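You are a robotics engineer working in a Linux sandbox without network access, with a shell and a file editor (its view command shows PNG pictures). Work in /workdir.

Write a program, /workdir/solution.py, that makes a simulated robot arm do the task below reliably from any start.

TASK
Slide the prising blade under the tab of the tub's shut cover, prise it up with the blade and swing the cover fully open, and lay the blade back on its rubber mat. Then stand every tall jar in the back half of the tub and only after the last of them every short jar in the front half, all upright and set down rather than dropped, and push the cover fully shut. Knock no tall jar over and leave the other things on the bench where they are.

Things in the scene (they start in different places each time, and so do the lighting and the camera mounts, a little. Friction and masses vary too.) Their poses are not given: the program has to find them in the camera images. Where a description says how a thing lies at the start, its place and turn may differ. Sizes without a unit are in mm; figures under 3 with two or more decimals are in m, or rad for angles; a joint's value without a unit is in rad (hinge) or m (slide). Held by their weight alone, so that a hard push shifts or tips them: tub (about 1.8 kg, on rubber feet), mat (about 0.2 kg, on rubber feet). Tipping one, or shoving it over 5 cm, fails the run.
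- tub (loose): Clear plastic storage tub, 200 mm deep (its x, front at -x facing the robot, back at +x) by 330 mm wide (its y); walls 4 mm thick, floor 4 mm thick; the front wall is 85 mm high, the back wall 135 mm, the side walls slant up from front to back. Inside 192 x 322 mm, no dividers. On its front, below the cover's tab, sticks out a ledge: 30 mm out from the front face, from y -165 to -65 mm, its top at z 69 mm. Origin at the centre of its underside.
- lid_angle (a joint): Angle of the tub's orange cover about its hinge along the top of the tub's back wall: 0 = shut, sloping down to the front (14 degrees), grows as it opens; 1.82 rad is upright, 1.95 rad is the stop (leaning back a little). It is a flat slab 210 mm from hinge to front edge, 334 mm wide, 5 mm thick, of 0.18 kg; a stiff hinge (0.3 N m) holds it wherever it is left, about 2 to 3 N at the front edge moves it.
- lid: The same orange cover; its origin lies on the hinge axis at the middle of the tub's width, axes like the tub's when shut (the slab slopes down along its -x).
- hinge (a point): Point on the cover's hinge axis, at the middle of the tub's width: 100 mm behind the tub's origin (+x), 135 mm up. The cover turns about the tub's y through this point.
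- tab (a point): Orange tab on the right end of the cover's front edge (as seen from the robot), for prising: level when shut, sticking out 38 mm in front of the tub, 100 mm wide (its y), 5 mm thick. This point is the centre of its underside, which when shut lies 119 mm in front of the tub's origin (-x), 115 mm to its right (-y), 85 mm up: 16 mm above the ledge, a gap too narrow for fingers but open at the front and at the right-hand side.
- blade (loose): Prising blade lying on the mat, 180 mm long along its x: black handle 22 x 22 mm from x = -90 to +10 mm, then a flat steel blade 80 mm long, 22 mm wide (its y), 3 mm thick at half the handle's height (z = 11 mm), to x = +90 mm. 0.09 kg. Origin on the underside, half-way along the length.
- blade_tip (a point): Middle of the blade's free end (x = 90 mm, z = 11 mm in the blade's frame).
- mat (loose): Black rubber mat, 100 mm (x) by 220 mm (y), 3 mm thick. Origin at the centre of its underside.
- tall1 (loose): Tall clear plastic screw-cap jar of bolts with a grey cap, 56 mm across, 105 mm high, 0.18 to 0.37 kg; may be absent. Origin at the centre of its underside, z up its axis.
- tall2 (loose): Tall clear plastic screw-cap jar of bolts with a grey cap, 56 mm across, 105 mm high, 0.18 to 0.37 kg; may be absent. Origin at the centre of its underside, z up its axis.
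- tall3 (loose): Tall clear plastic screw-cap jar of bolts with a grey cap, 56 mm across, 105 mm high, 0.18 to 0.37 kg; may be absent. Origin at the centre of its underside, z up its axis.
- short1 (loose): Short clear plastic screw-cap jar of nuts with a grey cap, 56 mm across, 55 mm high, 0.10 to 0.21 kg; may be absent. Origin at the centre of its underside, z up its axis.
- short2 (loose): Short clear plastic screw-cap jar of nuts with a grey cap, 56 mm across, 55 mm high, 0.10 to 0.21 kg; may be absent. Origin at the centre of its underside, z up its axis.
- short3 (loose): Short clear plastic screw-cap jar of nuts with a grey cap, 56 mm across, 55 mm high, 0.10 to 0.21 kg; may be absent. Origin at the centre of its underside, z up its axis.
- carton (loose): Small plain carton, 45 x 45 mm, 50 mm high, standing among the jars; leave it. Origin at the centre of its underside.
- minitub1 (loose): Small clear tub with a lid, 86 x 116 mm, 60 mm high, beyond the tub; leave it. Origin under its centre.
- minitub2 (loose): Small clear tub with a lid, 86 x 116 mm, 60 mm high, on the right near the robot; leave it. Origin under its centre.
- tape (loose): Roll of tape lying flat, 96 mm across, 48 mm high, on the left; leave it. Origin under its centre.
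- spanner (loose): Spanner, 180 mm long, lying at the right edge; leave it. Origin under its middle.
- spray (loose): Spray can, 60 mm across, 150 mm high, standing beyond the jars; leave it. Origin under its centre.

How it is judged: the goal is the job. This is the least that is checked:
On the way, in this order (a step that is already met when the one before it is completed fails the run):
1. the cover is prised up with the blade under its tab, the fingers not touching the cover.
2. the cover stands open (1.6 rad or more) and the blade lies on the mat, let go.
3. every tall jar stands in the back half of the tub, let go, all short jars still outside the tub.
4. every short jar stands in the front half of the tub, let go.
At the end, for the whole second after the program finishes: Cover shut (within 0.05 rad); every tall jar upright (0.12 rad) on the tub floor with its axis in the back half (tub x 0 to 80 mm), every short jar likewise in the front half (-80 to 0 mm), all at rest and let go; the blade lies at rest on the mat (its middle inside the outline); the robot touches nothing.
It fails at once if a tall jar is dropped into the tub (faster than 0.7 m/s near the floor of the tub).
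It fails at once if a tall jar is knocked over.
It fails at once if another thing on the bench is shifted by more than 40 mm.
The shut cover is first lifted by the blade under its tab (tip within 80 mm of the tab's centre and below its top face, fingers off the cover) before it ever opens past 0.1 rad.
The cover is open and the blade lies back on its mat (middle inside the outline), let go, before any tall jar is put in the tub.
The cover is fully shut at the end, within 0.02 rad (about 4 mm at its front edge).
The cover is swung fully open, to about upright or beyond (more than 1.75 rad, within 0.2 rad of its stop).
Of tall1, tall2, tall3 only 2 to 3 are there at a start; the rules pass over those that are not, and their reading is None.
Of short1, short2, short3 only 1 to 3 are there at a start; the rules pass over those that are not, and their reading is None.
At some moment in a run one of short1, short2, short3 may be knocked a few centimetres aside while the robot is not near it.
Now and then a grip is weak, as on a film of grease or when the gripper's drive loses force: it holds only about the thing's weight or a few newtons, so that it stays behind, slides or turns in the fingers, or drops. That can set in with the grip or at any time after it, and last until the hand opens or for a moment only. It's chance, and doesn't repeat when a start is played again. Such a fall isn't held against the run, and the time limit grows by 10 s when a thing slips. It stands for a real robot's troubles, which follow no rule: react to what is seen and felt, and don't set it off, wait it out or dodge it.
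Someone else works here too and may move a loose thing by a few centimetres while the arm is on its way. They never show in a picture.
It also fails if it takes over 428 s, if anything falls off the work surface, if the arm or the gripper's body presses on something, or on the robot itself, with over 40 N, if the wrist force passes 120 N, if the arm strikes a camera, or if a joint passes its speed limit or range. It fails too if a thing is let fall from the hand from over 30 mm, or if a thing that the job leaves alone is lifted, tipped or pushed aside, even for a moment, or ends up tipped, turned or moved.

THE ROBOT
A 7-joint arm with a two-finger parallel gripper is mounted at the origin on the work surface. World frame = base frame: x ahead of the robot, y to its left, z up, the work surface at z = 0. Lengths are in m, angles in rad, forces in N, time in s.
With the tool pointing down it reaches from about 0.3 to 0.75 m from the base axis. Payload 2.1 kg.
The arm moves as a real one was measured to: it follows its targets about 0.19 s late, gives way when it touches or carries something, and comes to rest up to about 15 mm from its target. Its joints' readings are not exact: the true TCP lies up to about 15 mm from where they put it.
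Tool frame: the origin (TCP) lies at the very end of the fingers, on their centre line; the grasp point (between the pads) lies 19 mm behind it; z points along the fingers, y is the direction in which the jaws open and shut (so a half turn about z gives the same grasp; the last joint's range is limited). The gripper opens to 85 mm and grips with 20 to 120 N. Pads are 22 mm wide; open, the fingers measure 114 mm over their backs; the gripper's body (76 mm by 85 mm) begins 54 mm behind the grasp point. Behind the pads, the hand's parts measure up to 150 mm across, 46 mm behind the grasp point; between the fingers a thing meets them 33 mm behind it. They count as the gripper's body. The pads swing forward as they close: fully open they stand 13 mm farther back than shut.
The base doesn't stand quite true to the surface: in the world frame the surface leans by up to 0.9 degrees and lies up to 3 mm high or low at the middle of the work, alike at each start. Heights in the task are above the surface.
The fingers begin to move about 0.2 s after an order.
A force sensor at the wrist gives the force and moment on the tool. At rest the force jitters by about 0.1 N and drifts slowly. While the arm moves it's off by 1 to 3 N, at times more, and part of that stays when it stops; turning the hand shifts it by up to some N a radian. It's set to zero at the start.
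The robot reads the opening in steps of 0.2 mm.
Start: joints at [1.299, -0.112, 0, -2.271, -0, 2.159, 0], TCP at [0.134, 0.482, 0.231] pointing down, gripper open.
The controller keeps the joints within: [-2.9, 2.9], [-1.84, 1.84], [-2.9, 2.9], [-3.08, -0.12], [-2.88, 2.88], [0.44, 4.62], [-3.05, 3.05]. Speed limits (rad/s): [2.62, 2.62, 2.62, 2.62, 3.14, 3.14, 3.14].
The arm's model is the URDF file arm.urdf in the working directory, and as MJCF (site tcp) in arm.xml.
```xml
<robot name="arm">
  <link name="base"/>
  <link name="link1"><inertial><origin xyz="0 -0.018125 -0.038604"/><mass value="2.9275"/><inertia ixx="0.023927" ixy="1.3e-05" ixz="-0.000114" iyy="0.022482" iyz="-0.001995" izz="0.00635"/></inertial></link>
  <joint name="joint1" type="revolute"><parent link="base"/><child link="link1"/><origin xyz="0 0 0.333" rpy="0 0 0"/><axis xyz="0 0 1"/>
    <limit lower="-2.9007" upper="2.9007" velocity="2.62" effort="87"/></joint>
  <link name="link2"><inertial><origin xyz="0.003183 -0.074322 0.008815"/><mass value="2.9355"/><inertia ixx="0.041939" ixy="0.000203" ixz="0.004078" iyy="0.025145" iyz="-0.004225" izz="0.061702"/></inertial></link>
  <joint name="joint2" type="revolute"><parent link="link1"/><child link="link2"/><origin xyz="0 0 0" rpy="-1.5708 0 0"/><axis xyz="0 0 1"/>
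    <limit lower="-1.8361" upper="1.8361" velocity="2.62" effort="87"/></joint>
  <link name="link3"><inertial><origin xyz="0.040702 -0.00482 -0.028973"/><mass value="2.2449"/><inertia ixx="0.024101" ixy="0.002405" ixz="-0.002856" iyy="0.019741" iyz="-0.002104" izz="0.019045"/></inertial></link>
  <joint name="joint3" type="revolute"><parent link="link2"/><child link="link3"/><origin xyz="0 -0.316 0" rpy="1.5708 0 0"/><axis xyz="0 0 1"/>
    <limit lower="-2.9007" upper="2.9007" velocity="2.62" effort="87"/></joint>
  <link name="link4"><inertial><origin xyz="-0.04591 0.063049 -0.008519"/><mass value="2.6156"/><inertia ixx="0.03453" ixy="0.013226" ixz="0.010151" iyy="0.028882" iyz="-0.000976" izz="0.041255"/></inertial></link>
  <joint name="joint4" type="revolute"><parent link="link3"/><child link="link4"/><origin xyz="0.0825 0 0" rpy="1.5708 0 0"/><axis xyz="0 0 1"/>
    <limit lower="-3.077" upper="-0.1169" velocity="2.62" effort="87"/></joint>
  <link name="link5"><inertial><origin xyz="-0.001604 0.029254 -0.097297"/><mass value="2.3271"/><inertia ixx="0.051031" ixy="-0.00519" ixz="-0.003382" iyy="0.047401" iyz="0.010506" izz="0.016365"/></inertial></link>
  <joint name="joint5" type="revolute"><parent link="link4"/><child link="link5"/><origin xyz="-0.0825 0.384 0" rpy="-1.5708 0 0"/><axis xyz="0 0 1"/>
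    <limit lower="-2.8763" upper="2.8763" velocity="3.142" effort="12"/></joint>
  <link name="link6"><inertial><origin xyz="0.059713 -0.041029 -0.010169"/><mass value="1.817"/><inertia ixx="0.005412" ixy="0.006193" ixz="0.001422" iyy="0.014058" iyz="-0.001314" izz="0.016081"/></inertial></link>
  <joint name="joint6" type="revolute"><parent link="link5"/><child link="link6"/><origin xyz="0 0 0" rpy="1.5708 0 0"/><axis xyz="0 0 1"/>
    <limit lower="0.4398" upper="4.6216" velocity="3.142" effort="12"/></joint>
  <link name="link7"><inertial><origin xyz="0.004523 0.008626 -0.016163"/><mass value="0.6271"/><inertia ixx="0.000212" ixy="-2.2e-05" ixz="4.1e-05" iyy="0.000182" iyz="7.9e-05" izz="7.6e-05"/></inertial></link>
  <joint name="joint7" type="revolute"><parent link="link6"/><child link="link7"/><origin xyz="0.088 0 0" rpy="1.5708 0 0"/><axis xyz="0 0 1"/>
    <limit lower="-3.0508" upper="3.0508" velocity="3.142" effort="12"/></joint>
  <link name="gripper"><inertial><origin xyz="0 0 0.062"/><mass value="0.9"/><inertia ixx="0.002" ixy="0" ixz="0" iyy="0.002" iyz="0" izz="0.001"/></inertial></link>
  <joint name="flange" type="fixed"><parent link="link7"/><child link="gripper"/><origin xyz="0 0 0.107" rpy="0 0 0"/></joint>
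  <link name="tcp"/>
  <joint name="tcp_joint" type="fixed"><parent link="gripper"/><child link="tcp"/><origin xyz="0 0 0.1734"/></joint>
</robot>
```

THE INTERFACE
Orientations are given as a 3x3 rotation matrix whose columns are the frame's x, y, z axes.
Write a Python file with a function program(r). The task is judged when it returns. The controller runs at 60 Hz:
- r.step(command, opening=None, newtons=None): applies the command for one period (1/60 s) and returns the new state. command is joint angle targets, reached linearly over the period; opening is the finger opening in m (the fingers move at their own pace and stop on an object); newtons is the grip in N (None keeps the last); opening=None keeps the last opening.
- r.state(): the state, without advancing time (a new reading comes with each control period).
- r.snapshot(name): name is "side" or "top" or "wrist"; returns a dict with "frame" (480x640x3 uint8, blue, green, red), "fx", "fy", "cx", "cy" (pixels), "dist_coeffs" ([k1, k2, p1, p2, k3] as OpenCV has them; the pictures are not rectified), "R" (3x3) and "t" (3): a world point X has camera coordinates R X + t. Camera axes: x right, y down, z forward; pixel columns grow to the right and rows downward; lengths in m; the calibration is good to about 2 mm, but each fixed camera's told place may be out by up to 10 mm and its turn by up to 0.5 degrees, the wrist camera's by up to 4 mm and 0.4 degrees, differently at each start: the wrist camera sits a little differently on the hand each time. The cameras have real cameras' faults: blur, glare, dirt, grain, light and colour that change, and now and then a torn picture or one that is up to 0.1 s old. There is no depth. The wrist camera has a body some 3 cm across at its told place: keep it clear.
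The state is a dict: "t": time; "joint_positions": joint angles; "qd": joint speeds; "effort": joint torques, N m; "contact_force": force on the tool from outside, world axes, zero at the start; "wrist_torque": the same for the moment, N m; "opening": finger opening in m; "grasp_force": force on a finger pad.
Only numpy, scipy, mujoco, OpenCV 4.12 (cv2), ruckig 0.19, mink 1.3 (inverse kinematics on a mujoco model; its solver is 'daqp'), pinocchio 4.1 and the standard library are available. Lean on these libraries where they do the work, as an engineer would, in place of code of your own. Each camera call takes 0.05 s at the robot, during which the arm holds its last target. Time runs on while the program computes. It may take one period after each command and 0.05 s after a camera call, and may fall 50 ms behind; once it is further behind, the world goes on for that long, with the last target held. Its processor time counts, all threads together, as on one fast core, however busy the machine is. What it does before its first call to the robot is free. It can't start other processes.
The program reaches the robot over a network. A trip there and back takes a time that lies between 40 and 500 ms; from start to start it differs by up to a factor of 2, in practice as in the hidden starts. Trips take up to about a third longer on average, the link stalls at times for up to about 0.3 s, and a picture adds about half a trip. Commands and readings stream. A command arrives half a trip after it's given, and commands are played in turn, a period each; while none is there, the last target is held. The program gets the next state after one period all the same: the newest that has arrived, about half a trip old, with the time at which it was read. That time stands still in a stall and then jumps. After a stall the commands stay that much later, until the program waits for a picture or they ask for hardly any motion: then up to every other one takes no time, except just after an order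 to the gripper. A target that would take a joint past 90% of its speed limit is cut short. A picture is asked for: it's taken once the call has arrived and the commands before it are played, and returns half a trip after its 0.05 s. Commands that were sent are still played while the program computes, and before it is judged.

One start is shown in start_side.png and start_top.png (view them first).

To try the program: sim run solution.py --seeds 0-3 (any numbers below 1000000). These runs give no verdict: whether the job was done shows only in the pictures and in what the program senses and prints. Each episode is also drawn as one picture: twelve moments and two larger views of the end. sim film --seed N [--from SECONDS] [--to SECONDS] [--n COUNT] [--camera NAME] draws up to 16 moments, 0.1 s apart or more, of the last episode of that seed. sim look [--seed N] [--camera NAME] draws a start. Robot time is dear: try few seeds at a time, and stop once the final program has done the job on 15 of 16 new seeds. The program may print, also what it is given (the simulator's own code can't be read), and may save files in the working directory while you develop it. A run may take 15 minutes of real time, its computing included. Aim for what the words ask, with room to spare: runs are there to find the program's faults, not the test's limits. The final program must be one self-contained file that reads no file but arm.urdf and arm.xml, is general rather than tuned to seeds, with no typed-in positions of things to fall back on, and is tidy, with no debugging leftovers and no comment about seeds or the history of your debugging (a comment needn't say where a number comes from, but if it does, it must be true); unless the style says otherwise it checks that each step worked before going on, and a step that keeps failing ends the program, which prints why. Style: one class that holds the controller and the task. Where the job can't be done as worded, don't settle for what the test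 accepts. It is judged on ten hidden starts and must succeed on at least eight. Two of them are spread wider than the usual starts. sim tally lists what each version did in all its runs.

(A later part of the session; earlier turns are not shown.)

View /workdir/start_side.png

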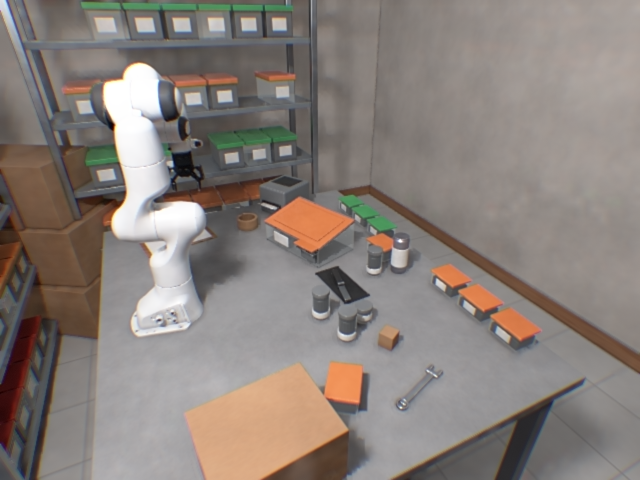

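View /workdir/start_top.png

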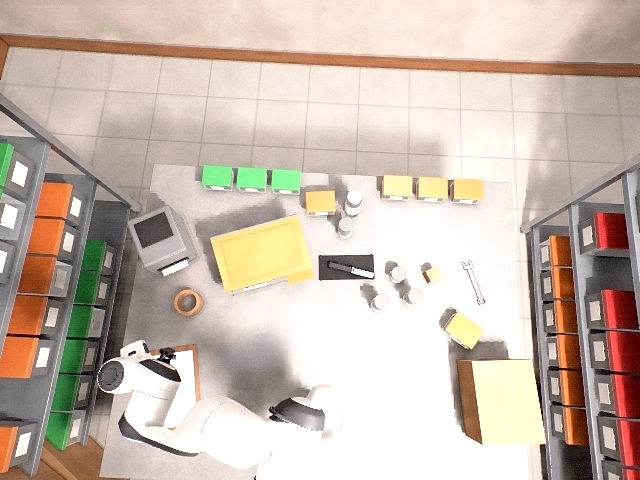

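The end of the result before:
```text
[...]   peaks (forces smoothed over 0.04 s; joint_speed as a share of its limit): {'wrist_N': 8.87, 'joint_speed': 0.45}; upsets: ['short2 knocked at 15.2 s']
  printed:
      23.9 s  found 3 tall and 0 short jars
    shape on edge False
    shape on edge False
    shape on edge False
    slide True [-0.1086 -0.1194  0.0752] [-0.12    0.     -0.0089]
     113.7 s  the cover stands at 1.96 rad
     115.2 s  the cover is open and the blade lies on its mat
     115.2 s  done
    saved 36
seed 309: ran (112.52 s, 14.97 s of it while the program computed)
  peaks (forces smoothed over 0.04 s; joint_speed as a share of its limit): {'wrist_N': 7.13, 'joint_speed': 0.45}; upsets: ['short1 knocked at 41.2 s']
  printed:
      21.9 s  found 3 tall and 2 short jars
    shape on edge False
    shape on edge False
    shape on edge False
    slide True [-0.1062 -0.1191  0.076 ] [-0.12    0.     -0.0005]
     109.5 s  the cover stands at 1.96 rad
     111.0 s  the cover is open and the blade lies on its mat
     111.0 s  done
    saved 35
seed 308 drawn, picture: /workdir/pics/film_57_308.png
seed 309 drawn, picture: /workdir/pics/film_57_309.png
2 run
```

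```bash
cd /workdir && python - <<'E'
s=open('dev/edge.py').read()
a=s.index("        s.grip(0,60)"); b=s.index("    _open(s)")
s=s[:a]+'''        s.grip(0,60); a=at_height(g+np.r_[side*.006,0,0],.012)
        s.move((at_height(a,.06),.2),(a,.03),learn=False); s.move((a+np.r_[side*.04,0,0],.03),learn=False); s.rise(.19)
'''+s[b:]
open('dev/edge.py','w').write(s)
E
cat solution.py dev/rec.py dev/edge.py > dev/run.py; sim run dev/run.py --seeds 308-309
```

```text
seed 308: stopped at 448.01 s: out of time (448.01 s, 28.62 s of it while the program computed)
  peaks (forces smoothed over 0.04 s; joint_speed as a share of its limit): {'wrist_N': 13.29, 'joint_speed': 0.45}; upsets: ['short2 knocked at 15.2 s']
  printed:
      23.9 s  found 3 tall and 0 short jars
    shape on edge False
    shape on edge True
    slide False [-0.1852 -0.1202  0.0785] [-0.12    0.     -0.0183]
      72.1 s  the blade did not go under the tab
    slide False [-0.1836 -0.1203  0.0785] [-0.12    0.     -0.0183]
      88.4 s  the blade did not go under the tab
    slide False [-0.1859 -0.1202  0.0786] [-0.12    0.     -0.0183]
     105.1 s  the blade did not go under the tab
     122.0 s  the cover stands at 0.02 rad
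    slide False [-0.1824 -0.1203  0.0786] [-0.12    0.     -0.0131]
     153.0 s  the blade did not go under the tab
    slide False [-0.1846 -0.1202  0.0785] [-0.12    0.     -0.0129]
     168.7 s  the blade did not go under the tab
    slide False [-0.1794 -0.1205  0.0787] [-0.12   0.    -0.013]
     185.1 s  the blade did not go under the tab
     201.7 s  the cover stands at 0.02 rad
    slide False [-0.186  -0.1201  0.0784] [-0.12    0.     -0.0186]
     233.2 s  the blade did not go under the tab
    slide False [-0.1861 -0.1201  0.0783] [-0.12    0.     -0.0185]
     249.5 s  the blade did not go under the tab
    slide False [-0.1829 -0.1203  0.0785] [-0.12    0.     -0.0185]
     266.3 s  the blade did not go under the tab
     283.2 s  the cover stands at 0.02 rad
    slide False [-0.1811 -0.1203  0.0785] [-0.12    0.     -0.0126]
     314.0 s  the blade did not go under the tab
    slide False [-0.1789 -0.1204  0.0785] [-0.12    0.     -0.0124]
     329.8 s  the blade did not go under the tab
    slide False [-0.1845 -0.1202  0.0786] [-0.12    0.     -0.0126]
     346.0 s  the blade did not go under the tab
     362.5 s  the cover stands at 0.02 rad
    slide False [-0.186  -0.1201  0.0784] [-0.12    0.     -0.0187]
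     394.3 s  the blade did not go under the tab
    slide False [-0.1823 -0.1203  0.0783] [-0.12    0.     -0.0186]
     410.8 s  the blade did not go under the tab
    slide False [-0.1858 -0.1202  0.0784] [-0.12    0.     -0.0187]
     427.6 s  the blade did not go under the tab
     444.4 s  the cover stands at 0.02 rad
    saved 37
seed 309: stopped at 448.01 s: out of time (448.01 s, 33.23 s of it while the program computed)
  peaks (forces smoothed over 0.04 s; joint_speed as a share of its limit): {'wrist_N': 12.17, 'joint_speed': 0.45}; upsets: ['short1 knocked at 41.2 s']
  printed:
      21.9 s  found 3 tall and 2 short jars
    shape on edge False
    shape on edge True
    slide False [-0.1876 -0.1204  0.0787] [-0.12    0.     -0.0186]
      68.7 s  the blade did not go under the tab
    slide False [-0.1845 -0.1208  0.0789] [-0.12    0.     -0.0186]
      84.5 s  the blade did not go under the tab
    slide False [-0.1881 -0.1204  0.0788] [-0.12    0.     -0.0187]
     100.5 s  the blade did not go under the tab
     116.3 s  the cover stands at 0.02 rad
    slide False [-0.188  -0.1204  0.0787] [-0.12    0.     -0.0184]
     146.3 s  the blade did not go under the tab
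    slide False [-0.1885 -0.1203  0.0787] [-0.12    0.     -0.0184]
     162.2 s  the blade did not go under the tab
    slide False [-0.1884 -0.1204  0.0788] [-0.12    0.     -0.0185]
     178.1 s  the blade did not go under the tab
     193.8 s  the cover stands at 0.02 rad
     206.4 s  the blade has slipped
    slide False [-0.1879 -0.1203  0.0786] [-0.12    0.     -0.0183]
     237.4 s  the blade did not go under the tab
    slide False [-0.1885 -0.1203  0.0787] [-0.12    0.     -0.0183]
     253.3 s  the blade did not go under the tab
    slide False [-0.1884 -0.1204  0.0788] [-0.12    0.     -0.0183]
     269.2 s  the blade did not go under the tab
     285.0 s  the cover stands at 0.01 rad
    slide False [-0.1885 -0.1203  0.0787] [-0.12    0.     -0.0128]
     314.2 s  the blade did not go under the tab
    slide False [-0.1851 -0.1207  0.0788] [-0.12    0.     -0.0128]
     329.7 s  the blade did not go under the tab
    slide False [-0.1881 -0.1204  0.0788] [-0.12    0.     -0.0127]
     345.1 s  the blade did not go under the tab
     360.6 s  the cover stands at 0.01 rad
    slide False [-0.1884 -0.1204  0.0788] [-0.12    0.     -0.0184]
     390.0 s  the blade did not go under the tab
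    slide False [-0.1854 -0.1207  0.0788] [-0.12    0.     -0.0184]
     405.9 s  the blade did not go under the tab
    slide False [-0.184  -0.1208  0.0788] [-0.12    0.     -0.0184]
     421.8 s  the blade did not go under the tab
     437.6 s  the cover stands at 0.01 rad
    saved 38
seed 308 drawn, picture: /workdir/pics/film_59_308.png
seed 309 drawn, picture: /workdir/pics/film_59_309.png
2 run
```

```bash
cd /workdir/dev && cat > t14.py <<'E'
from off import *
import matplotlib; matplotlib.use('Agg'); import matplotlib.pyplot as plt
L,P=pickle.load(open('../data/r38.pkl','rb'))
T=TubTask(Fake(P)); T.say=lambda m:None; V=[T.look() for _ in P[:12]]; T.study(V[1:]); T.tip=np.array([-.12,0,-.0186])
for row in L[(L[:,0]>62)&(L[:,0]<68.7)][::10]:
    p,a=T.tool(row[8:15]); print(round(row[0],2),local(T.tub,p+a@T.tip),row[15:18]@rot_z(T.tub[3]))
E
sed -i '/matplotlib/d' t14.py; cd ..; sed -i "s#'../data#'data#" dev/t14.py; python dev/t14.py 2>&1 | tail -45; sim film --seed 309 --from 64 --to 68 --n 8 --camera wrist
```

```text
62.02 [-0.1617 -0.1186  0.1082] [ 6.4479 -2.1977 -0.4584]
62.18 [-0.1639 -0.1187  0.1062] [ 5.9678 -2.0145 -0.6291]
62.35 [-0.1689 -0.1186  0.1009] [ 6.3493 -1.3885 -0.9732]
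62.52 [-0.1746 -0.1186  0.095 ] [ 5.84   -1.9619 -0.9739]
62.68 [-0.1804 -0.1186  0.0891] [ 5.9657 -1.368  -0.8783]
62.85 [-0.1861 -0.1185  0.0835] [ 6.142  -2.1636 -0.7405]
63.01 [-0.1898 -0.1184  0.0798] [ 6.1272 -2.1072 -1.1702]
63.18 [-0.191  -0.1185  0.0789] [ 5.8545 -2.0865 -0.9307]
63.35 [-0.1911 -0.1186  0.0788] [ 5.7566 -2.1165 -0.8313]
63.51 [-0.1911 -0.1186  0.0787] [ 5.7978 -2.0701 -0.7372]
63.68 [-0.1911 -0.1186  0.0787] [ 5.7979 -2.155  -0.9898]
63.85 [-0.1911 -0.1186  0.0787] [ 5.9073 -2.2216 -0.743 ]
64.02 [-0.1909 -0.1188  0.0785] [ 5.1513 -1.9499 -0.889 ]
64.18 [-0.1868 -0.1197  0.0789] [ 5.863  -2.0711 -1.5106]
64.34 [-0.1808 -0.1203  0.0792] [ 5.7039 -1.6874 -0.5659]
64.52 [-0.1749 -0.1205  0.0791] [ 5.9472 -2.1516 -0.9212]
64.68 [-0.1692 -0.1206  0.0791] [ 5.7342 -1.9893 -1.0743]
64.85 [-0.1635 -0.1205  0.079 ] [ 5.8649 -1.9209 -0.6577]
65.0 [-0.1584 -0.1204  0.079 ] [ 5.9364 -2.2815 -0.7742]
65.18 [-0.152  -0.1202  0.0789] [ 5.6795 -2.4508 -0.8656]
65.35 [-0.1468 -0.1199  0.0788] [ 5.9403 -2.3123 -0.6462]
65.52 [-0.1422 -0.1198  0.0787] [ 5.9996 -1.9991 -0.6869]
65.68 [-0.1387 -0.1196  0.0787] [ 6.3573 -2.0406 -1.0344]
65.85 [-0.1356 -0.1196  0.0787] [ 6.089  -1.7706 -0.9786]
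66.02 [-0.1326 -0.1196  0.0786] [ 6.164  -2.2054 -0.6655]
66.18 [-0.1297 -0.1195  0.0785] [ 4.7695 -2.2008 -0.5414]
66.34 [-0.1296 -0.119   0.0776] [ 4.4273 -2.1363 -0.4735]
66.52 [-0.1295 -0.1189  0.0773] [ 4.4548 -2.2011 -0.3932]
66.69 [-0.1295 -0.1188  0.0773] [ 4.3269 -2.3623 -0.4069]
66.85 [-0.1295 -0.1189  0.0773] [ 4.1563 -2.2317 -0.5857]
67.02 [-0.1294 -0.1189  0.0773] [ 3.7746 -2.4634 -0.3529]
67.18 [-0.1294 -0.1189  0.0773] [ 3.7903 -2.2313 -0.3173]
67.35 [-0.1298 -0.1189  0.0773] [ 5.7062 -2.0411 -1.0627]
67.52 [-0.1327 -0.1196  0.0783] [ 6.6371 -1.8462 -0.7149]
67.68 [-0.1396 -0.1202  0.0788] [ 6.056  -2.7606 -1.2085]
67.85 [-0.1478 -0.1207  0.0789] [ 6.1922 -1.8051 -1.0652]
68.02 [-0.1562 -0.1209  0.0789] [ 5.8044 -2.0103 -0.697 ]
68.18 [-0.1646 -0.1207  0.0789] [ 6.6782 -1.9397 -0.3263]
68.35 [-0.1729 -0.1203  0.0788] [ 6.107  -1.7481 -0.9898]
68.49 [-0.1799 -0.1198  0.0788] [ 6.2201 -2.0655 -1.1475]
68.68 [-0.1874 -0.1191  0.0787] [ 5.6511 -1.8723 -0.878 ]
picture: /workdir/pics/part_4_309.png
```

```bash
cd /workdir && python - <<'E'
s=open('solution.py').read()
def rep(a,b,n=1):
    global s
    assert s.count(a)==n,(a,s.count(a))
    s=s.replace(a,b)
rep('''        legs = [(self.blade_pose(under, slant), 0.035)]
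        if shut:
            legs.append((self.blade_pose(under + (0.016, 0, 0), slant), CREEP))
''','''        contact_x = self.blade_shape.stop_x - self.blade_shape.half_width * np.sin(slant)
        legs = [(self.blade_pose(under, slant), 0.035)]
        if shut:
            legs.append((self.blade_pose(np.r_[contact_x + 0.011, under[1:]], slant), CREEP))
''')
rep("self.tip_in_tub()[0] + self.blade_shape.half_width * np.sin(slant) - self.blade_shape.stop_x","self.tip_in_tub()[0] - contact_x")
rep("self.cover_angle < 0.02:","self.cover_angle < AJAR:")
open('solution.py','w').write(s)
s=open('dev/edge.py').read()
s=s.replace("    r=_su(s,*a);","    if s.state['t']>110: raise RuntimeError('dev cut')\n    r=_su(s,*a);")
open('dev/edge.py','w').write(s)
E
cat solution.py dev/rec.py dev/edge.py > dev/run.py; sim run dev/run.py --seeds 308-309
```

```text
seed 308: ran (101.16 s, 11.49 s of it while the program computed)
  peaks (forces smoothed over 0.04 s; joint_speed as a share of its limit): {'wrist_N': 13.26, 'joint_speed': 0.45}; upsets: ['short2 knocked at 15.2 s']
  printed:
      23.9 s  found 3 tall and 0 short jars
    shape on edge False
    shape on edge True
    slide True [-0.1314 -0.1192  0.0762] [-0.12    0.     -0.0184]
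      98.1 s  the cover stands at 1.96 rad
      99.5 s  the cover is open and the blade lies on its mat
      99.5 s  done
    saved 40
seed 309: ran (96.04 s, 11.63 s of it while the program computed)
  peaks (forces smoothed over 0.04 s; joint_speed as a share of its limit): {'wrist_N': 12.24, 'joint_speed': 0.45}; upsets: ['short1 knocked at 41.2 s']
  printed:
      21.9 s  found 3 tall and 2 short jars
    shape on edge False
    shape on edge True
    slide True [-0.1308 -0.119   0.076 ] [-0.12    0.     -0.0182]
      93.1 s  the cover stands at 1.96 rad
      94.6 s  the cover is open and the blade lies on its mat
      94.6 s  done
    saved 39
seed 308 drawn, picture: /workdir/pics/film_61_308.png
seed 309 drawn, picture: /workdir/pics/film_61_309.png
2 run
```

```bash
cd /workdir && python - <<'E'
s=open('solution.py').read()
a='''                self.say("the blade was missed")
                self.spot_blade()
'''
assert a in s
s=s.replace(a,a+'''                self.note_caps(find_caps([self.look()], make_grid(self.blade, 0.15, 0.002), (SHORT, TALL)))
''')
open('solution.py','w').write(s)
E
awk 'length>120{print FILENAME": "FNR": "$0}' solution.py; python - <<'E'
import re
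s=open('/workdir/solution.py').read()
for n in set(re.findall(r'\b[A-Z][A-Z_]{2,}\b',s))|set(re.findall(r'def (\w+)',s)):
    if len(re.findall(r'\b'+n+r'\b',s))<2: print('once:',n)
E
grep -n '#' solution.py | grep -v -e '-----'; md5sum solution.py; sim run solution.py --seeds 400-403
```

```text
once: program
once: BORDER_CONSTANT
once: __init__
once: MORPH_GRADIENT
once: MORPH_OPEN
once: WARP_INVERSE_MAP
23:# The arm, modelled as a spring and damper in each joint and at the flange, with joint friction.
37:# The things.
51:# How the job is done.
64:# Camera stations over the arm's reach: bearing, radius, height, turn of the hand, tilt.
72:# The parts of a wrist picture that a held thing hides.
167:FLAT_BLADE = blade_shape(0.011, 0.003, -0.100)  # passes over the ledge to the front wall
168:BLADE_ON_EDGE = blade_shape(0.0015, 0.022, -0.130)  # meets the ledge, which the tab overhangs
210:    # x from, x to, |y| from, |y| to, and how far behind the TCP the part begins
935:        # Next to a tall thing the hand comes down off centre, and the closing fingers draw the blade over.
1089:            self.rise(0.06)  # Fingers that open on top of the handle would roll it over.
1287:            # Stopped early with a weak grip, or twice at one height, the jar has slid down in the fingers.
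b1f756fa12bfa18ea7fbe21b96f04454  solution.py
seed 400: ran (246.19 s, 10.07 s of it while the program computed)
  peaks (forces smoothed over 0.04 s; joint_speed as a share of its limit): {'wrist_N': 22.92, 'joint_speed': 0.45}; upsets: ['short1 knocked at 31.0 s']
  printed:
      24.0 s  found 3 tall and 1 short jars
      85.8 s  the cover stands at 1.92 rad
      87.2 s  the cover is open and the blade lies on its mat
     112.1 s  a tall jar stands at x 0.053, y -0.004 in the tub
     123.4 s  the grip on the jar is no good
     134.1 s  the grip on the jar is no good
     161.4 s  a tall jar stands at x 0.051, y 0.085 in the tub
     188.0 s  a tall jar stands at x 0.052, y -0.090 in the tub
     188.0 s  3 tall jars are stowed
     214.1 s  a short jar stands at x -0.045, y -0.003 in the tub
     226.7 s  1 short jars are stowed
     230.6 s  the cover stands at 1.92 rad
     244.6 s  the cover stands at 0.00 rad
     244.6 s  done
seed 401: ran (272.09 s, 10.52 s of it while the program computed)
  peaks (forces smoothed over 0.04 s; joint_speed as a share of its limit): {'wrist_N': 21.43, 'joint_speed': 0.45}; upsets: ['tub was moved 19 mm at 99.6 s']
  printed:
      23.0 s  found 3 tall and 2 short jars
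      81.0 s  the cover stands at 1.95 rad
      82.5 s  the cover is open and the blade lies on its mat
     107.4 s  the tub has been moved
     107.4 s  the jar stands off its place
     128.6 s  a tall jar stands at x 0.051, y -0.002 in the tub
     153.8 s  a tall jar stands at x 0.051, y 0.086 in the tub
     180.6 s  a tall jar stands at x 0.051, y -0.087 in the tub
     180.6 s  3 tall jars are stowed
     206.9 s  a short jar stands at x -0.045, y -0.001 in the tub
     218.7 s  the grip on the jar is no good
     244.7 s  a short jar stands at x -0.044, y 0.086 in the tub
     253.3 s  2 short jars are stowed
     257.2 s  the cover stands at 1.95 rad
     270.6 s  the cover stands at 0.01 rad
     270.6 s  done
seed 402: ran (241.31 s, 10.6 s of it while the program computed)
  peaks (forces smoothed over 0.04 s; joint_speed as a share of its limit): {'wrist_N': 21.52, 'joint_speed': 0.45}; upsets: ['tub was moved 20 mm at 51.2 s']
  printed:
      21.8 s  found 2 tall and 3 short jars
      54.7 s  the blade did not go under the tab
      57.4 s  the tub has been moved
      93.2 s  the cover stands at 1.96 rad
      94.7 s  the cover is open and the blade lies on its mat
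     118.0 s  a tall jar stands at x 0.051, y 0.001 in the tub
     142.6 s  a tall jar stands at x 0.051, y 0.088 in the tub
     150.9 s  2 tall jars are stowed
     173.8 s  a short jar stands at x -0.042, y 0.001 in the tub
     201.2 s  a short jar stands at x -0.042, y 0.088 in the tub
     225.0 s  a short jar stands at x -0.042, y -0.086 in the tub
     225.0 s  3 short jars are stowed
     226.6 s  the cover stands at 1.96 rad
     239.8 s  the cover stands at 0.03 rad
     239.8 s  done
seed 403: ran (238.51 s, 10.08 s of it while the program computed)
  peaks (forces smoothed over 0.04 s; joint_speed as a share of its limit): {'wrist_N': 20.41, 'joint_speed': 0.45}; upsets: ['short3 knocked at 23.3 s', 'tub was moved 28 mm at 99.7 s']
  printed:
      24.3 s  found 3 tall and 1 short jars
      84.9 s  the cover stands at 1.96 rad
      86.4 s  the cover is open and the blade lies on its mat
     100.8 s  the tub has been moved
     112.0 s  a tall jar stands at x 0.052, y 0.001 in the tub
     139.3 s  a tall jar stands at x 0.052, y 0.087 in the tub
     166.8 s  a tall jar stands at x 0.051, y -0.086 in the tub
     166.8 s  3 tall jars are stowed
     185.1 s  a hemmed-in jar was drawn out
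     209.5 s  a short jar stands at x -0.044, y 0.001 in the tub
     218.8 s  1 short jars are stowed
     223.2 s  the cover stands at 1.96 rad
     237.0 s  the cover stands at 0.00 rad
     237.0 s  done
seed 400 drawn, picture: /workdir/pics/film_65_400.png
seed 401 drawn, picture: /workdir/pics/film_65_401.png
seed 402 drawn, picture: /workdir/pics/film_65_402.png
seed 403 drawn, picture: /workdir/pics/film_65_403.png
4 run
```

```bash
cd /workdir && sim film --seed 402 --from 57.2 --to 241 --n 2 --camera side; sim film --seed 402 --from 236 --to 241 --n 6 --camera wrist;  ls -t pics | head -2; python -c "
import cv2,glob
for f in sorted(glob.glob('pics/part_*_402.png')): print(f,cv2.imread(f).shape)"
```

```text
picture: /workdir/pics/part_5_402.png
picture: /workdir/pics/part_6_402.png
part_6_402.png
part_5_402.png
pics/part_5_402.png (450, 1200, 3)
pics/part_6_402.png (600, 1200, 3)
```

```bash
cd /workdir && python -c "
import cv2,numpy as np
im=cv2.imread('pics/part_5_402.png'); a,b=im[:,:600],im[:,600:]
o=(b[...,2].astype(int)-b[...,0]>60).astype(np.uint8); n,l,st,c=cv2.connectedComponentsWithStats(o)
for s in st[1:]:
    if s[4]>500: print(s)
cv2.imwrite('pics/m.png',np.hstack([cv2.resize(x[150:300,190:390],None,fx=5,fy=5,interpolation=cv2.INTER_CUBIC) for x in (a,b)]))"
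```

View /workdir/pics/m.png

```text
[ 222  176   79   50 2014]
[445 278  43  28 644]
[   0  289   32  124 1377]
[305 297  40  32 741]
```

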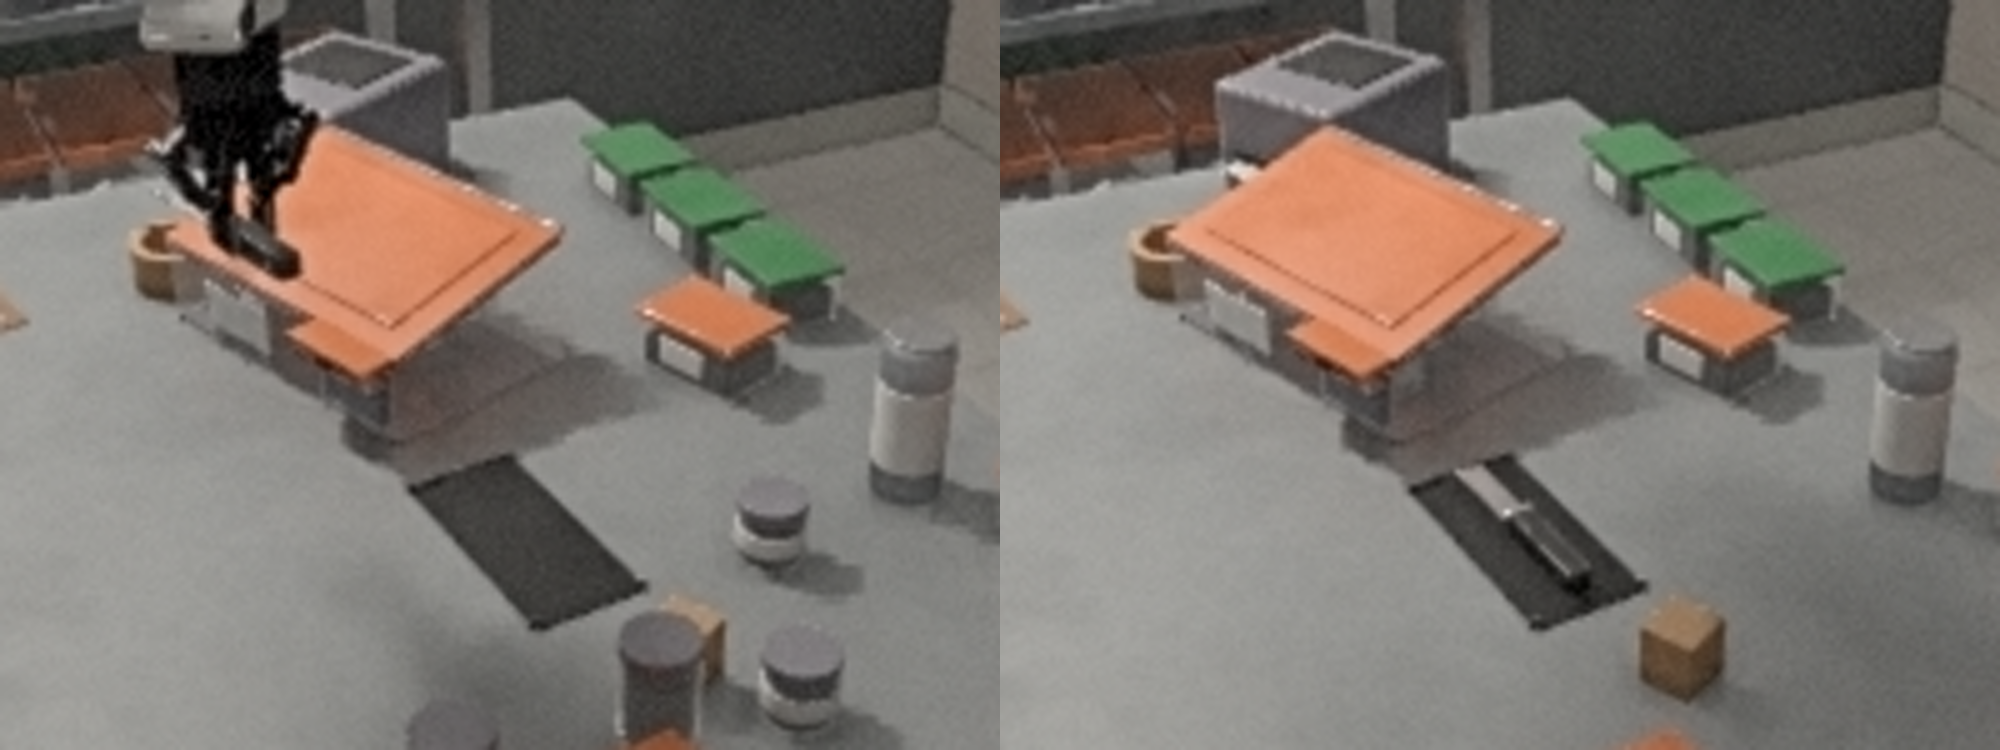

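```bash
cd /workdir && sim run solution.py --seeds 404-407
```

```text
seed 404: ran (233.45 s, 10.4 s of it while the program computed)
  peaks (forces smoothed over 0.04 s; joint_speed as a share of its limit): {'wrist_N': 21.35, 'joint_speed': 0.45}; upsets: ['short3 knocked at 44.6 s', 'tub was moved 27 mm at 100.7 s']
  printed:
      23.4 s  found 3 tall and 1 short jars
      82.2 s  the cover stands at 1.95 rad
      83.7 s  the cover is open and the blade lies on its mat
     108.7 s  the tub has been moved
     108.7 s  the jar stands off its place
     130.2 s  a tall jar stands at x 0.052, y 0.001 in the tub
     154.5 s  a tall jar stands at x 0.050, y 0.086 in the tub
     181.4 s  a tall jar stands at x 0.050, y -0.086 in the tub
     181.4 s  3 tall jars are stowed
     205.9 s  a short jar stands at x -0.044, y 0.000 in the tub
     214.7 s  1 short jars are stowed
     218.4 s  the cover stands at 1.94 rad
     231.9 s  the cover stands at 0.00 rad
     231.9 s  done
seed 405: ran (262.14 s, 10.7 s of it while the program computed)
  peaks (forces smoothed over 0.04 s; joint_speed as a share of its limit): {'wrist_N': 22.55, 'joint_speed': 0.45}; upsets: ['short3 knocked at 61.1 s']
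  printed:
      23.9 s  found 3 tall and 3 short jars
      83.9 s  the cover stands at 1.96 rad
      85.4 s  the cover is open and the blade lies on its mat
     110.7 s  a tall jar stands at x 0.051, y -0.001 in the tub
     138.4 s  a tall jar stands at x 0.051, y 0.085 in the tub
     165.7 s  a tall jar stands at x 0.051, y -0.087 in the tub
     165.7 s  3 tall jars are stowed
     191.9 s  a short jar stands at x -0.046, y -0.001 in the tub
     217.5 s  a short jar stands at x -0.046, y 0.086 in the tub
     244.9 s  a short jar stands at x -0.045, y -0.088 in the tub
     244.9 s  3 short jars are stowed
     246.7 s  the cover stands at 1.96 rad
     260.6 s  the cover stands at 0.00 rad
     260.6 s  done
seed 406: ran (263.91 s, 10.6 s of it while the program computed)
  peaks (forces smoothed over 0.04 s; joint_speed as a share of its limit): {'wrist_N': 18.4, 'joint_speed': 0.45}; upsets: ['short3 knocked at 24.7 s']
  printed:
      21.9 s  found 3 tall and 2 short jars
      77.9 s  the cover stands at 1.97 rad
      79.4 s  the cover is open and the blade lies on its mat
     100.6 s  a tall jar stands at x 0.048, y 0.000 in the tub
     112.6 s  the grip on the jar is no good
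     136.6 s  a tall jar stands at x 0.050, y 0.086 in the tub
     147.4 s  the grip on the jar is no good
     172.0 s  a tall jar stands at x 0.050, y -0.085 in the tub
     172.0 s  3 tall jars are stowed
     182.2 s  the grip on the jar is no good
     208.7 s  a short jar stands at x -0.044, y 0.000 in the tub
     233.5 s  a short jar stands at x -0.044, y 0.084 in the tub
     246.0 s  2 short jars are stowed
     249.8 s  the cover stands at 1.93 rad
     262.4 s  the cover stands at 0.00 rad
     262.4 s  done
seed 407: ran (243.34 s, 10.59 s of it while the program computed)
  peaks (forces smoothed over 0.04 s; joint_speed as a share of its limit): {'wrist_N': 17.66, 'joint_speed': 0.45}; upsets: ['short3 knocked at 47.5 s']
  printed:
      22.3 s  found 3 tall and 2 short jars
      79.0 s  the cover stands at 1.93 rad
      80.5 s  the cover is open and the blade lies on its mat
      92.8 s  the grip on the jar is no good
     116.2 s  a tall jar stands at x 0.050, y 0.001 in the tub
     141.4 s  a tall jar stands at x 0.051, y 0.087 in the tub
     167.6 s  a tall jar stands at x 0.051, y -0.084 in the tub
     167.6 s  3 tall jars are stowed
     191.9 s  a short jar stands at x -0.045, y 0.000 in the tub
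     216.8 s  a short jar stands at x -0.044, y 0.085 in the tub
     225.2 s  2 short jars are stowed
     229.1 s  the cover stands at 1.93 rad
     241.9 s  the cover stands at 0.00 rad
     241.9 s  done
seed 404 drawn, picture: /workdir/pics/film_69_404.png
seed 405 drawn, picture: /workdir/pics/film_69_405.png
seed 406 drawn, picture: /workdir/pics/film_69_406.png
seed 407 drawn, picture: /workdir/pics/film_69_407.png
4 run
```

```bash
cd /workdir && sim run solution.py --seeds 408-411
```

```text
seed 408: ran (244.55 s, 10.61 s of it while the program computed)
  peaks (forces smoothed over 0.04 s; joint_speed as a share of its limit): {'wrist_N': 20.56, 'joint_speed': 0.45}; upsets: ['short2 knocked at 36.8 s', 'tub was moved 26 mm at 49.1 s']
  printed:
      23.2 s  found 2 tall and 3 short jars
      52.3 s  the blade did not go under the tab
      55.0 s  the tub has been moved
      92.8 s  the cover stands at 1.93 rad
      94.3 s  the cover is open and the blade lies on its mat
     117.8 s  a tall jar stands at x 0.053, y -0.002 in the tub
     144.2 s  a tall jar stands at x 0.053, y 0.084 in the tub
     152.8 s  2 tall jars are stowed
     177.8 s  a short jar stands at x -0.043, y -0.000 in the tub
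     203.2 s  a short jar stands at x -0.044, y 0.087 in the tub
     228.0 s  a short jar stands at x -0.042, y -0.088 in the tub
     228.0 s  3 short jars are stowed
     229.8 s  the cover stands at 1.93 rad
     243.0 s  the cover stands at 0.00 rad
     243.0 s  done
seed 409: ran (231.18 s, 11.84 s of it while the program computed)
  peaks (forces smoothed over 0.04 s; joint_speed as a share of its limit): {'wrist_N': 23.13, 'joint_speed': 0.45}
  printed:
      22.2 s  found 3 tall and 1 short jars
      39.0 s  the blade has slipped
      93.0 s  the cover stands at 1.96 rad
      94.5 s  the cover is open and the blade lies on its mat
     116.4 s  a tall jar stands at x 0.051, y 0.000 in the tub
     142.4 s  a tall jar stands at x 0.050, y 0.086 in the tub
     168.6 s  a tall jar stands at x 0.052, y -0.086 in the tub
     168.6 s  3 tall jars are stowed
     179.2 s  the grip on the jar is no good
     203.8 s  a short jar stands at x -0.045, y -0.001 in the tub
     212.2 s  1 short jars are stowed
     216.2 s  the cover stands at 1.96 rad
     229.7 s  the cover stands at 0.00 rad
     229.7 s  done
seed 410: ran (267.12 s, 10.36 s of it while the program computed)
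  peaks (forces smoothed over 0.04 s; joint_speed as a share of its limit): {'wrist_N': 21.25, 'joint_speed': 0.45}; upsets: ['short1 knocked at 60.8 s']
  printed:
      23.5 s  found 2 tall and 3 short jars
      83.9 s  the cover stands at 1.95 rad
      85.3 s  the cover is open and the blade lies on its mat
     111.6 s  a tall jar stands at x 0.051, y 0.000 in the tub
     138.8 s  a tall jar stands at x 0.051, y 0.086 in the tub
     147.9 s  2 tall jars are stowed
     157.2 s  the grip on the jar is no good
     168.6 s  the grip on the jar is no good
     195.7 s  a short jar stands at x -0.041, y 0.000 in the tub
     224.1 s  a short jar stands at x -0.046, y 0.085 in the tub
     250.3 s  a short jar stands at x -0.043, y -0.085 in the tub
     250.3 s  3 short jars are stowed
     252.1 s  the cover stands at 1.96 rad
     265.6 s  the cover stands at 0.00 rad
     265.6 s  done
seed 411: ran (265.35 s, 10.55 s of it while the program computed)
  peaks (forces smoothed over 0.04 s; joint_speed as a share of its limit): {'wrist_N': 20.75, 'joint_speed': 0.45}; upsets: ['short1 knocked at 15.9 s', 'tub was moved 29 mm at 103.9 s']
  printed:
      24.0 s  found 2 tall and 1 short jars
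      84.5 s  the cover stands at 1.96 rad
      86.0 s  the cover is open and the blade lies on its mat
     112.0 s  the tub has been moved
     112.0 s  the jar stands off its place
     127.1 s  a hemmed-in jar was drawn out
     148.9 s  a tall jar stands at x 0.051, y 0.000 in the tub
     175.5 s  a tall jar stands at x 0.051, y 0.087 in the tub
     184.6 s  2 tall jars are stowed
     209.5 s  a short jar stands at x -0.045, y 0.000 in the tub
     237.3 s  a short jar stands at x -0.044, y 0.087 in the tub
     246.3 s  2 short jars are stowed
     250.5 s  the cover stands at 1.96 rad
     263.8 s  the cover stands at 0.00 rad
     263.8 s  done
seed 408 drawn, picture: /workdir/pics/film_73_408.png
seed 409 drawn, picture: /workdir/pics/film_73_409.png
seed 410 drawn, picture: /workdir/pics/film_73_410.png
seed 411 drawn, picture: /workdir/pics/film_73_411.png
4 run
```

```bash
cd /workdir && sim run solution.py --seeds 412-415
```

```text
seed 412: ran (266.68 s, 10.21 s of it while the program computed)
  peaks (forces smoothed over 0.04 s; joint_speed as a share of its limit): {'wrist_N': 18.21, 'joint_speed': 0.45}; upsets: ['short3 knocked at 15.1 s']
  printed:
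      22.9 s  found 2 tall and 2 short jars
      82.4 s  the cover stands at 1.96 rad
      83.9 s  the cover is open and the blade lies on its mat
     108.2 s  a tall jar stands at x 0.052, y 0.000 in the tub
     119.3 s  the grip on the jar is no good
     145.0 s  a tall jar stands at x 0.052, y 0.086 in the tub
     153.4 s  2 tall jars are stowed
     163.4 s  the grip on the jar is no good
     174.1 s  the grip on the jar is no good
     199.1 s  a short jar stands at x -0.046, y -0.000 in the tub
     224.1 s  a short jar stands at x -0.042, y 0.087 in the tub
     249.9 s  a short jar stands at x -0.043, y -0.086 in the tub
     249.9 s  3 short jars are stowed
     251.7 s  the cover stands at 1.96 rad
     265.2 s  the cover stands at 0.00 rad
     265.2 s  done
seed 413: ran (253.03 s, 10.7 s of it while the program computed)
  peaks (forces smoothed over 0.04 s; joint_speed as a share of its limit): {'wrist_N': 19.94, 'joint_speed': 0.45}; upsets: ['tub was moved 29 mm at 96.5 s']
  printed:
      22.0 s  found 3 tall and 2 short jars
      80.8 s  the cover stands at 1.95 rad
      82.3 s  the cover is open and the blade lies on its mat
     104.3 s  the tub has been moved
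     104.3 s  the jar stands off its place
     124.7 s  a tall jar stands at x 0.051, y -0.000 in the tub
     150.8 s  a tall jar stands at x 0.051, y 0.086 in the tub
     175.9 s  a tall jar stands at x 0.050, y -0.085 in the tub
     175.9 s  3 tall jars are stowed
     201.1 s  a short jar stands at x -0.046, y 0.000 in the tub
     226.4 s  a short jar stands at x -0.046, y 0.085 in the tub
     234.6 s  2 short jars are stowed
     238.4 s  the cover stands at 1.95 rad
     251.6 s  the cover stands at 0.00 rad
     251.6 s  done
seed 414: ran (245.04 s, 10.81 s of it while the program computed)
  peaks (forces smoothed over 0.04 s; joint_speed as a share of its limit): {'wrist_N': 20.37, 'joint_speed': 0.45}; upsets: ['short1 knocked at 42.0 s']
  printed:
      22.3 s  found 3 tall and 3 short jars
      79.3 s  the cover stands at 1.96 rad
      80.8 s  the cover is open and the blade lies on its mat
     105.1 s  a tall jar stands at x 0.049, y -0.001 in the tub
     130.5 s  a tall jar stands at x 0.050, y 0.086 in the tub
     154.8 s  a tall jar stands at x 0.051, y -0.086 in the tub
     154.8 s  3 tall jars are stowed
     180.1 s  a short jar stands at x -0.047, y 0.001 in the tub
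     203.6 s  a short jar stands at x -0.044, y 0.086 in the tub
     228.7 s  a short jar stands at x -0.045, y -0.085 in the tub
     228.7 s  3 short jars are stowed
     230.4 s  the cover stands at 1.96 rad
     243.6 s  the cover stands at 0.00 rad
     243.6 s  done
seed 415: ran (257.33 s, 10.61 s of it while the program computed)
  peaks (forces smoothed over 0.04 s; joint_speed as a share of its limit): {'wrist_N': 18.83, 'joint_speed': 0.45}; upsets: ['short3 knocked at 31.1 s']
  printed:
      23.0 s  found 3 tall and 3 short jars
      81.3 s  the cover stands at 1.95 rad
      82.8 s  the cover is open and the blade lies on its mat
     105.3 s  a tall jar stands at x 0.051, y -0.002 in the tub
     129.2 s  a tall jar stands at x 0.052, y 0.085 in the tub
     154.3 s  a tall jar stands at x 0.052, y -0.088 in the tub
     154.3 s  3 tall jars are stowed
     178.7 s  a short jar stands at x -0.042, y -0.002 in the tub
     204.7 s  a short jar stands at x -0.042, y 0.084 in the tub
     215.5 s  the grip on the jar is no good
     240.9 s  a short jar stands at x -0.041, y -0.089 in the tub
     240.9 s  3 short jars are stowed
     242.6 s  the cover stands at 1.95 rad
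     255.8 s  the cover stands at 0.01 rad
     255.8 s  done
seed 412 drawn, picture: /workdir/pics/film_77_412.png
seed 413 drawn, picture: /workdir/pics/film_77_413.png
seed 414 drawn, picture: /workdir/pics/film_77_414.png
seed 415 drawn, picture: /workdir/pics/film_77_415.png
4 run
```

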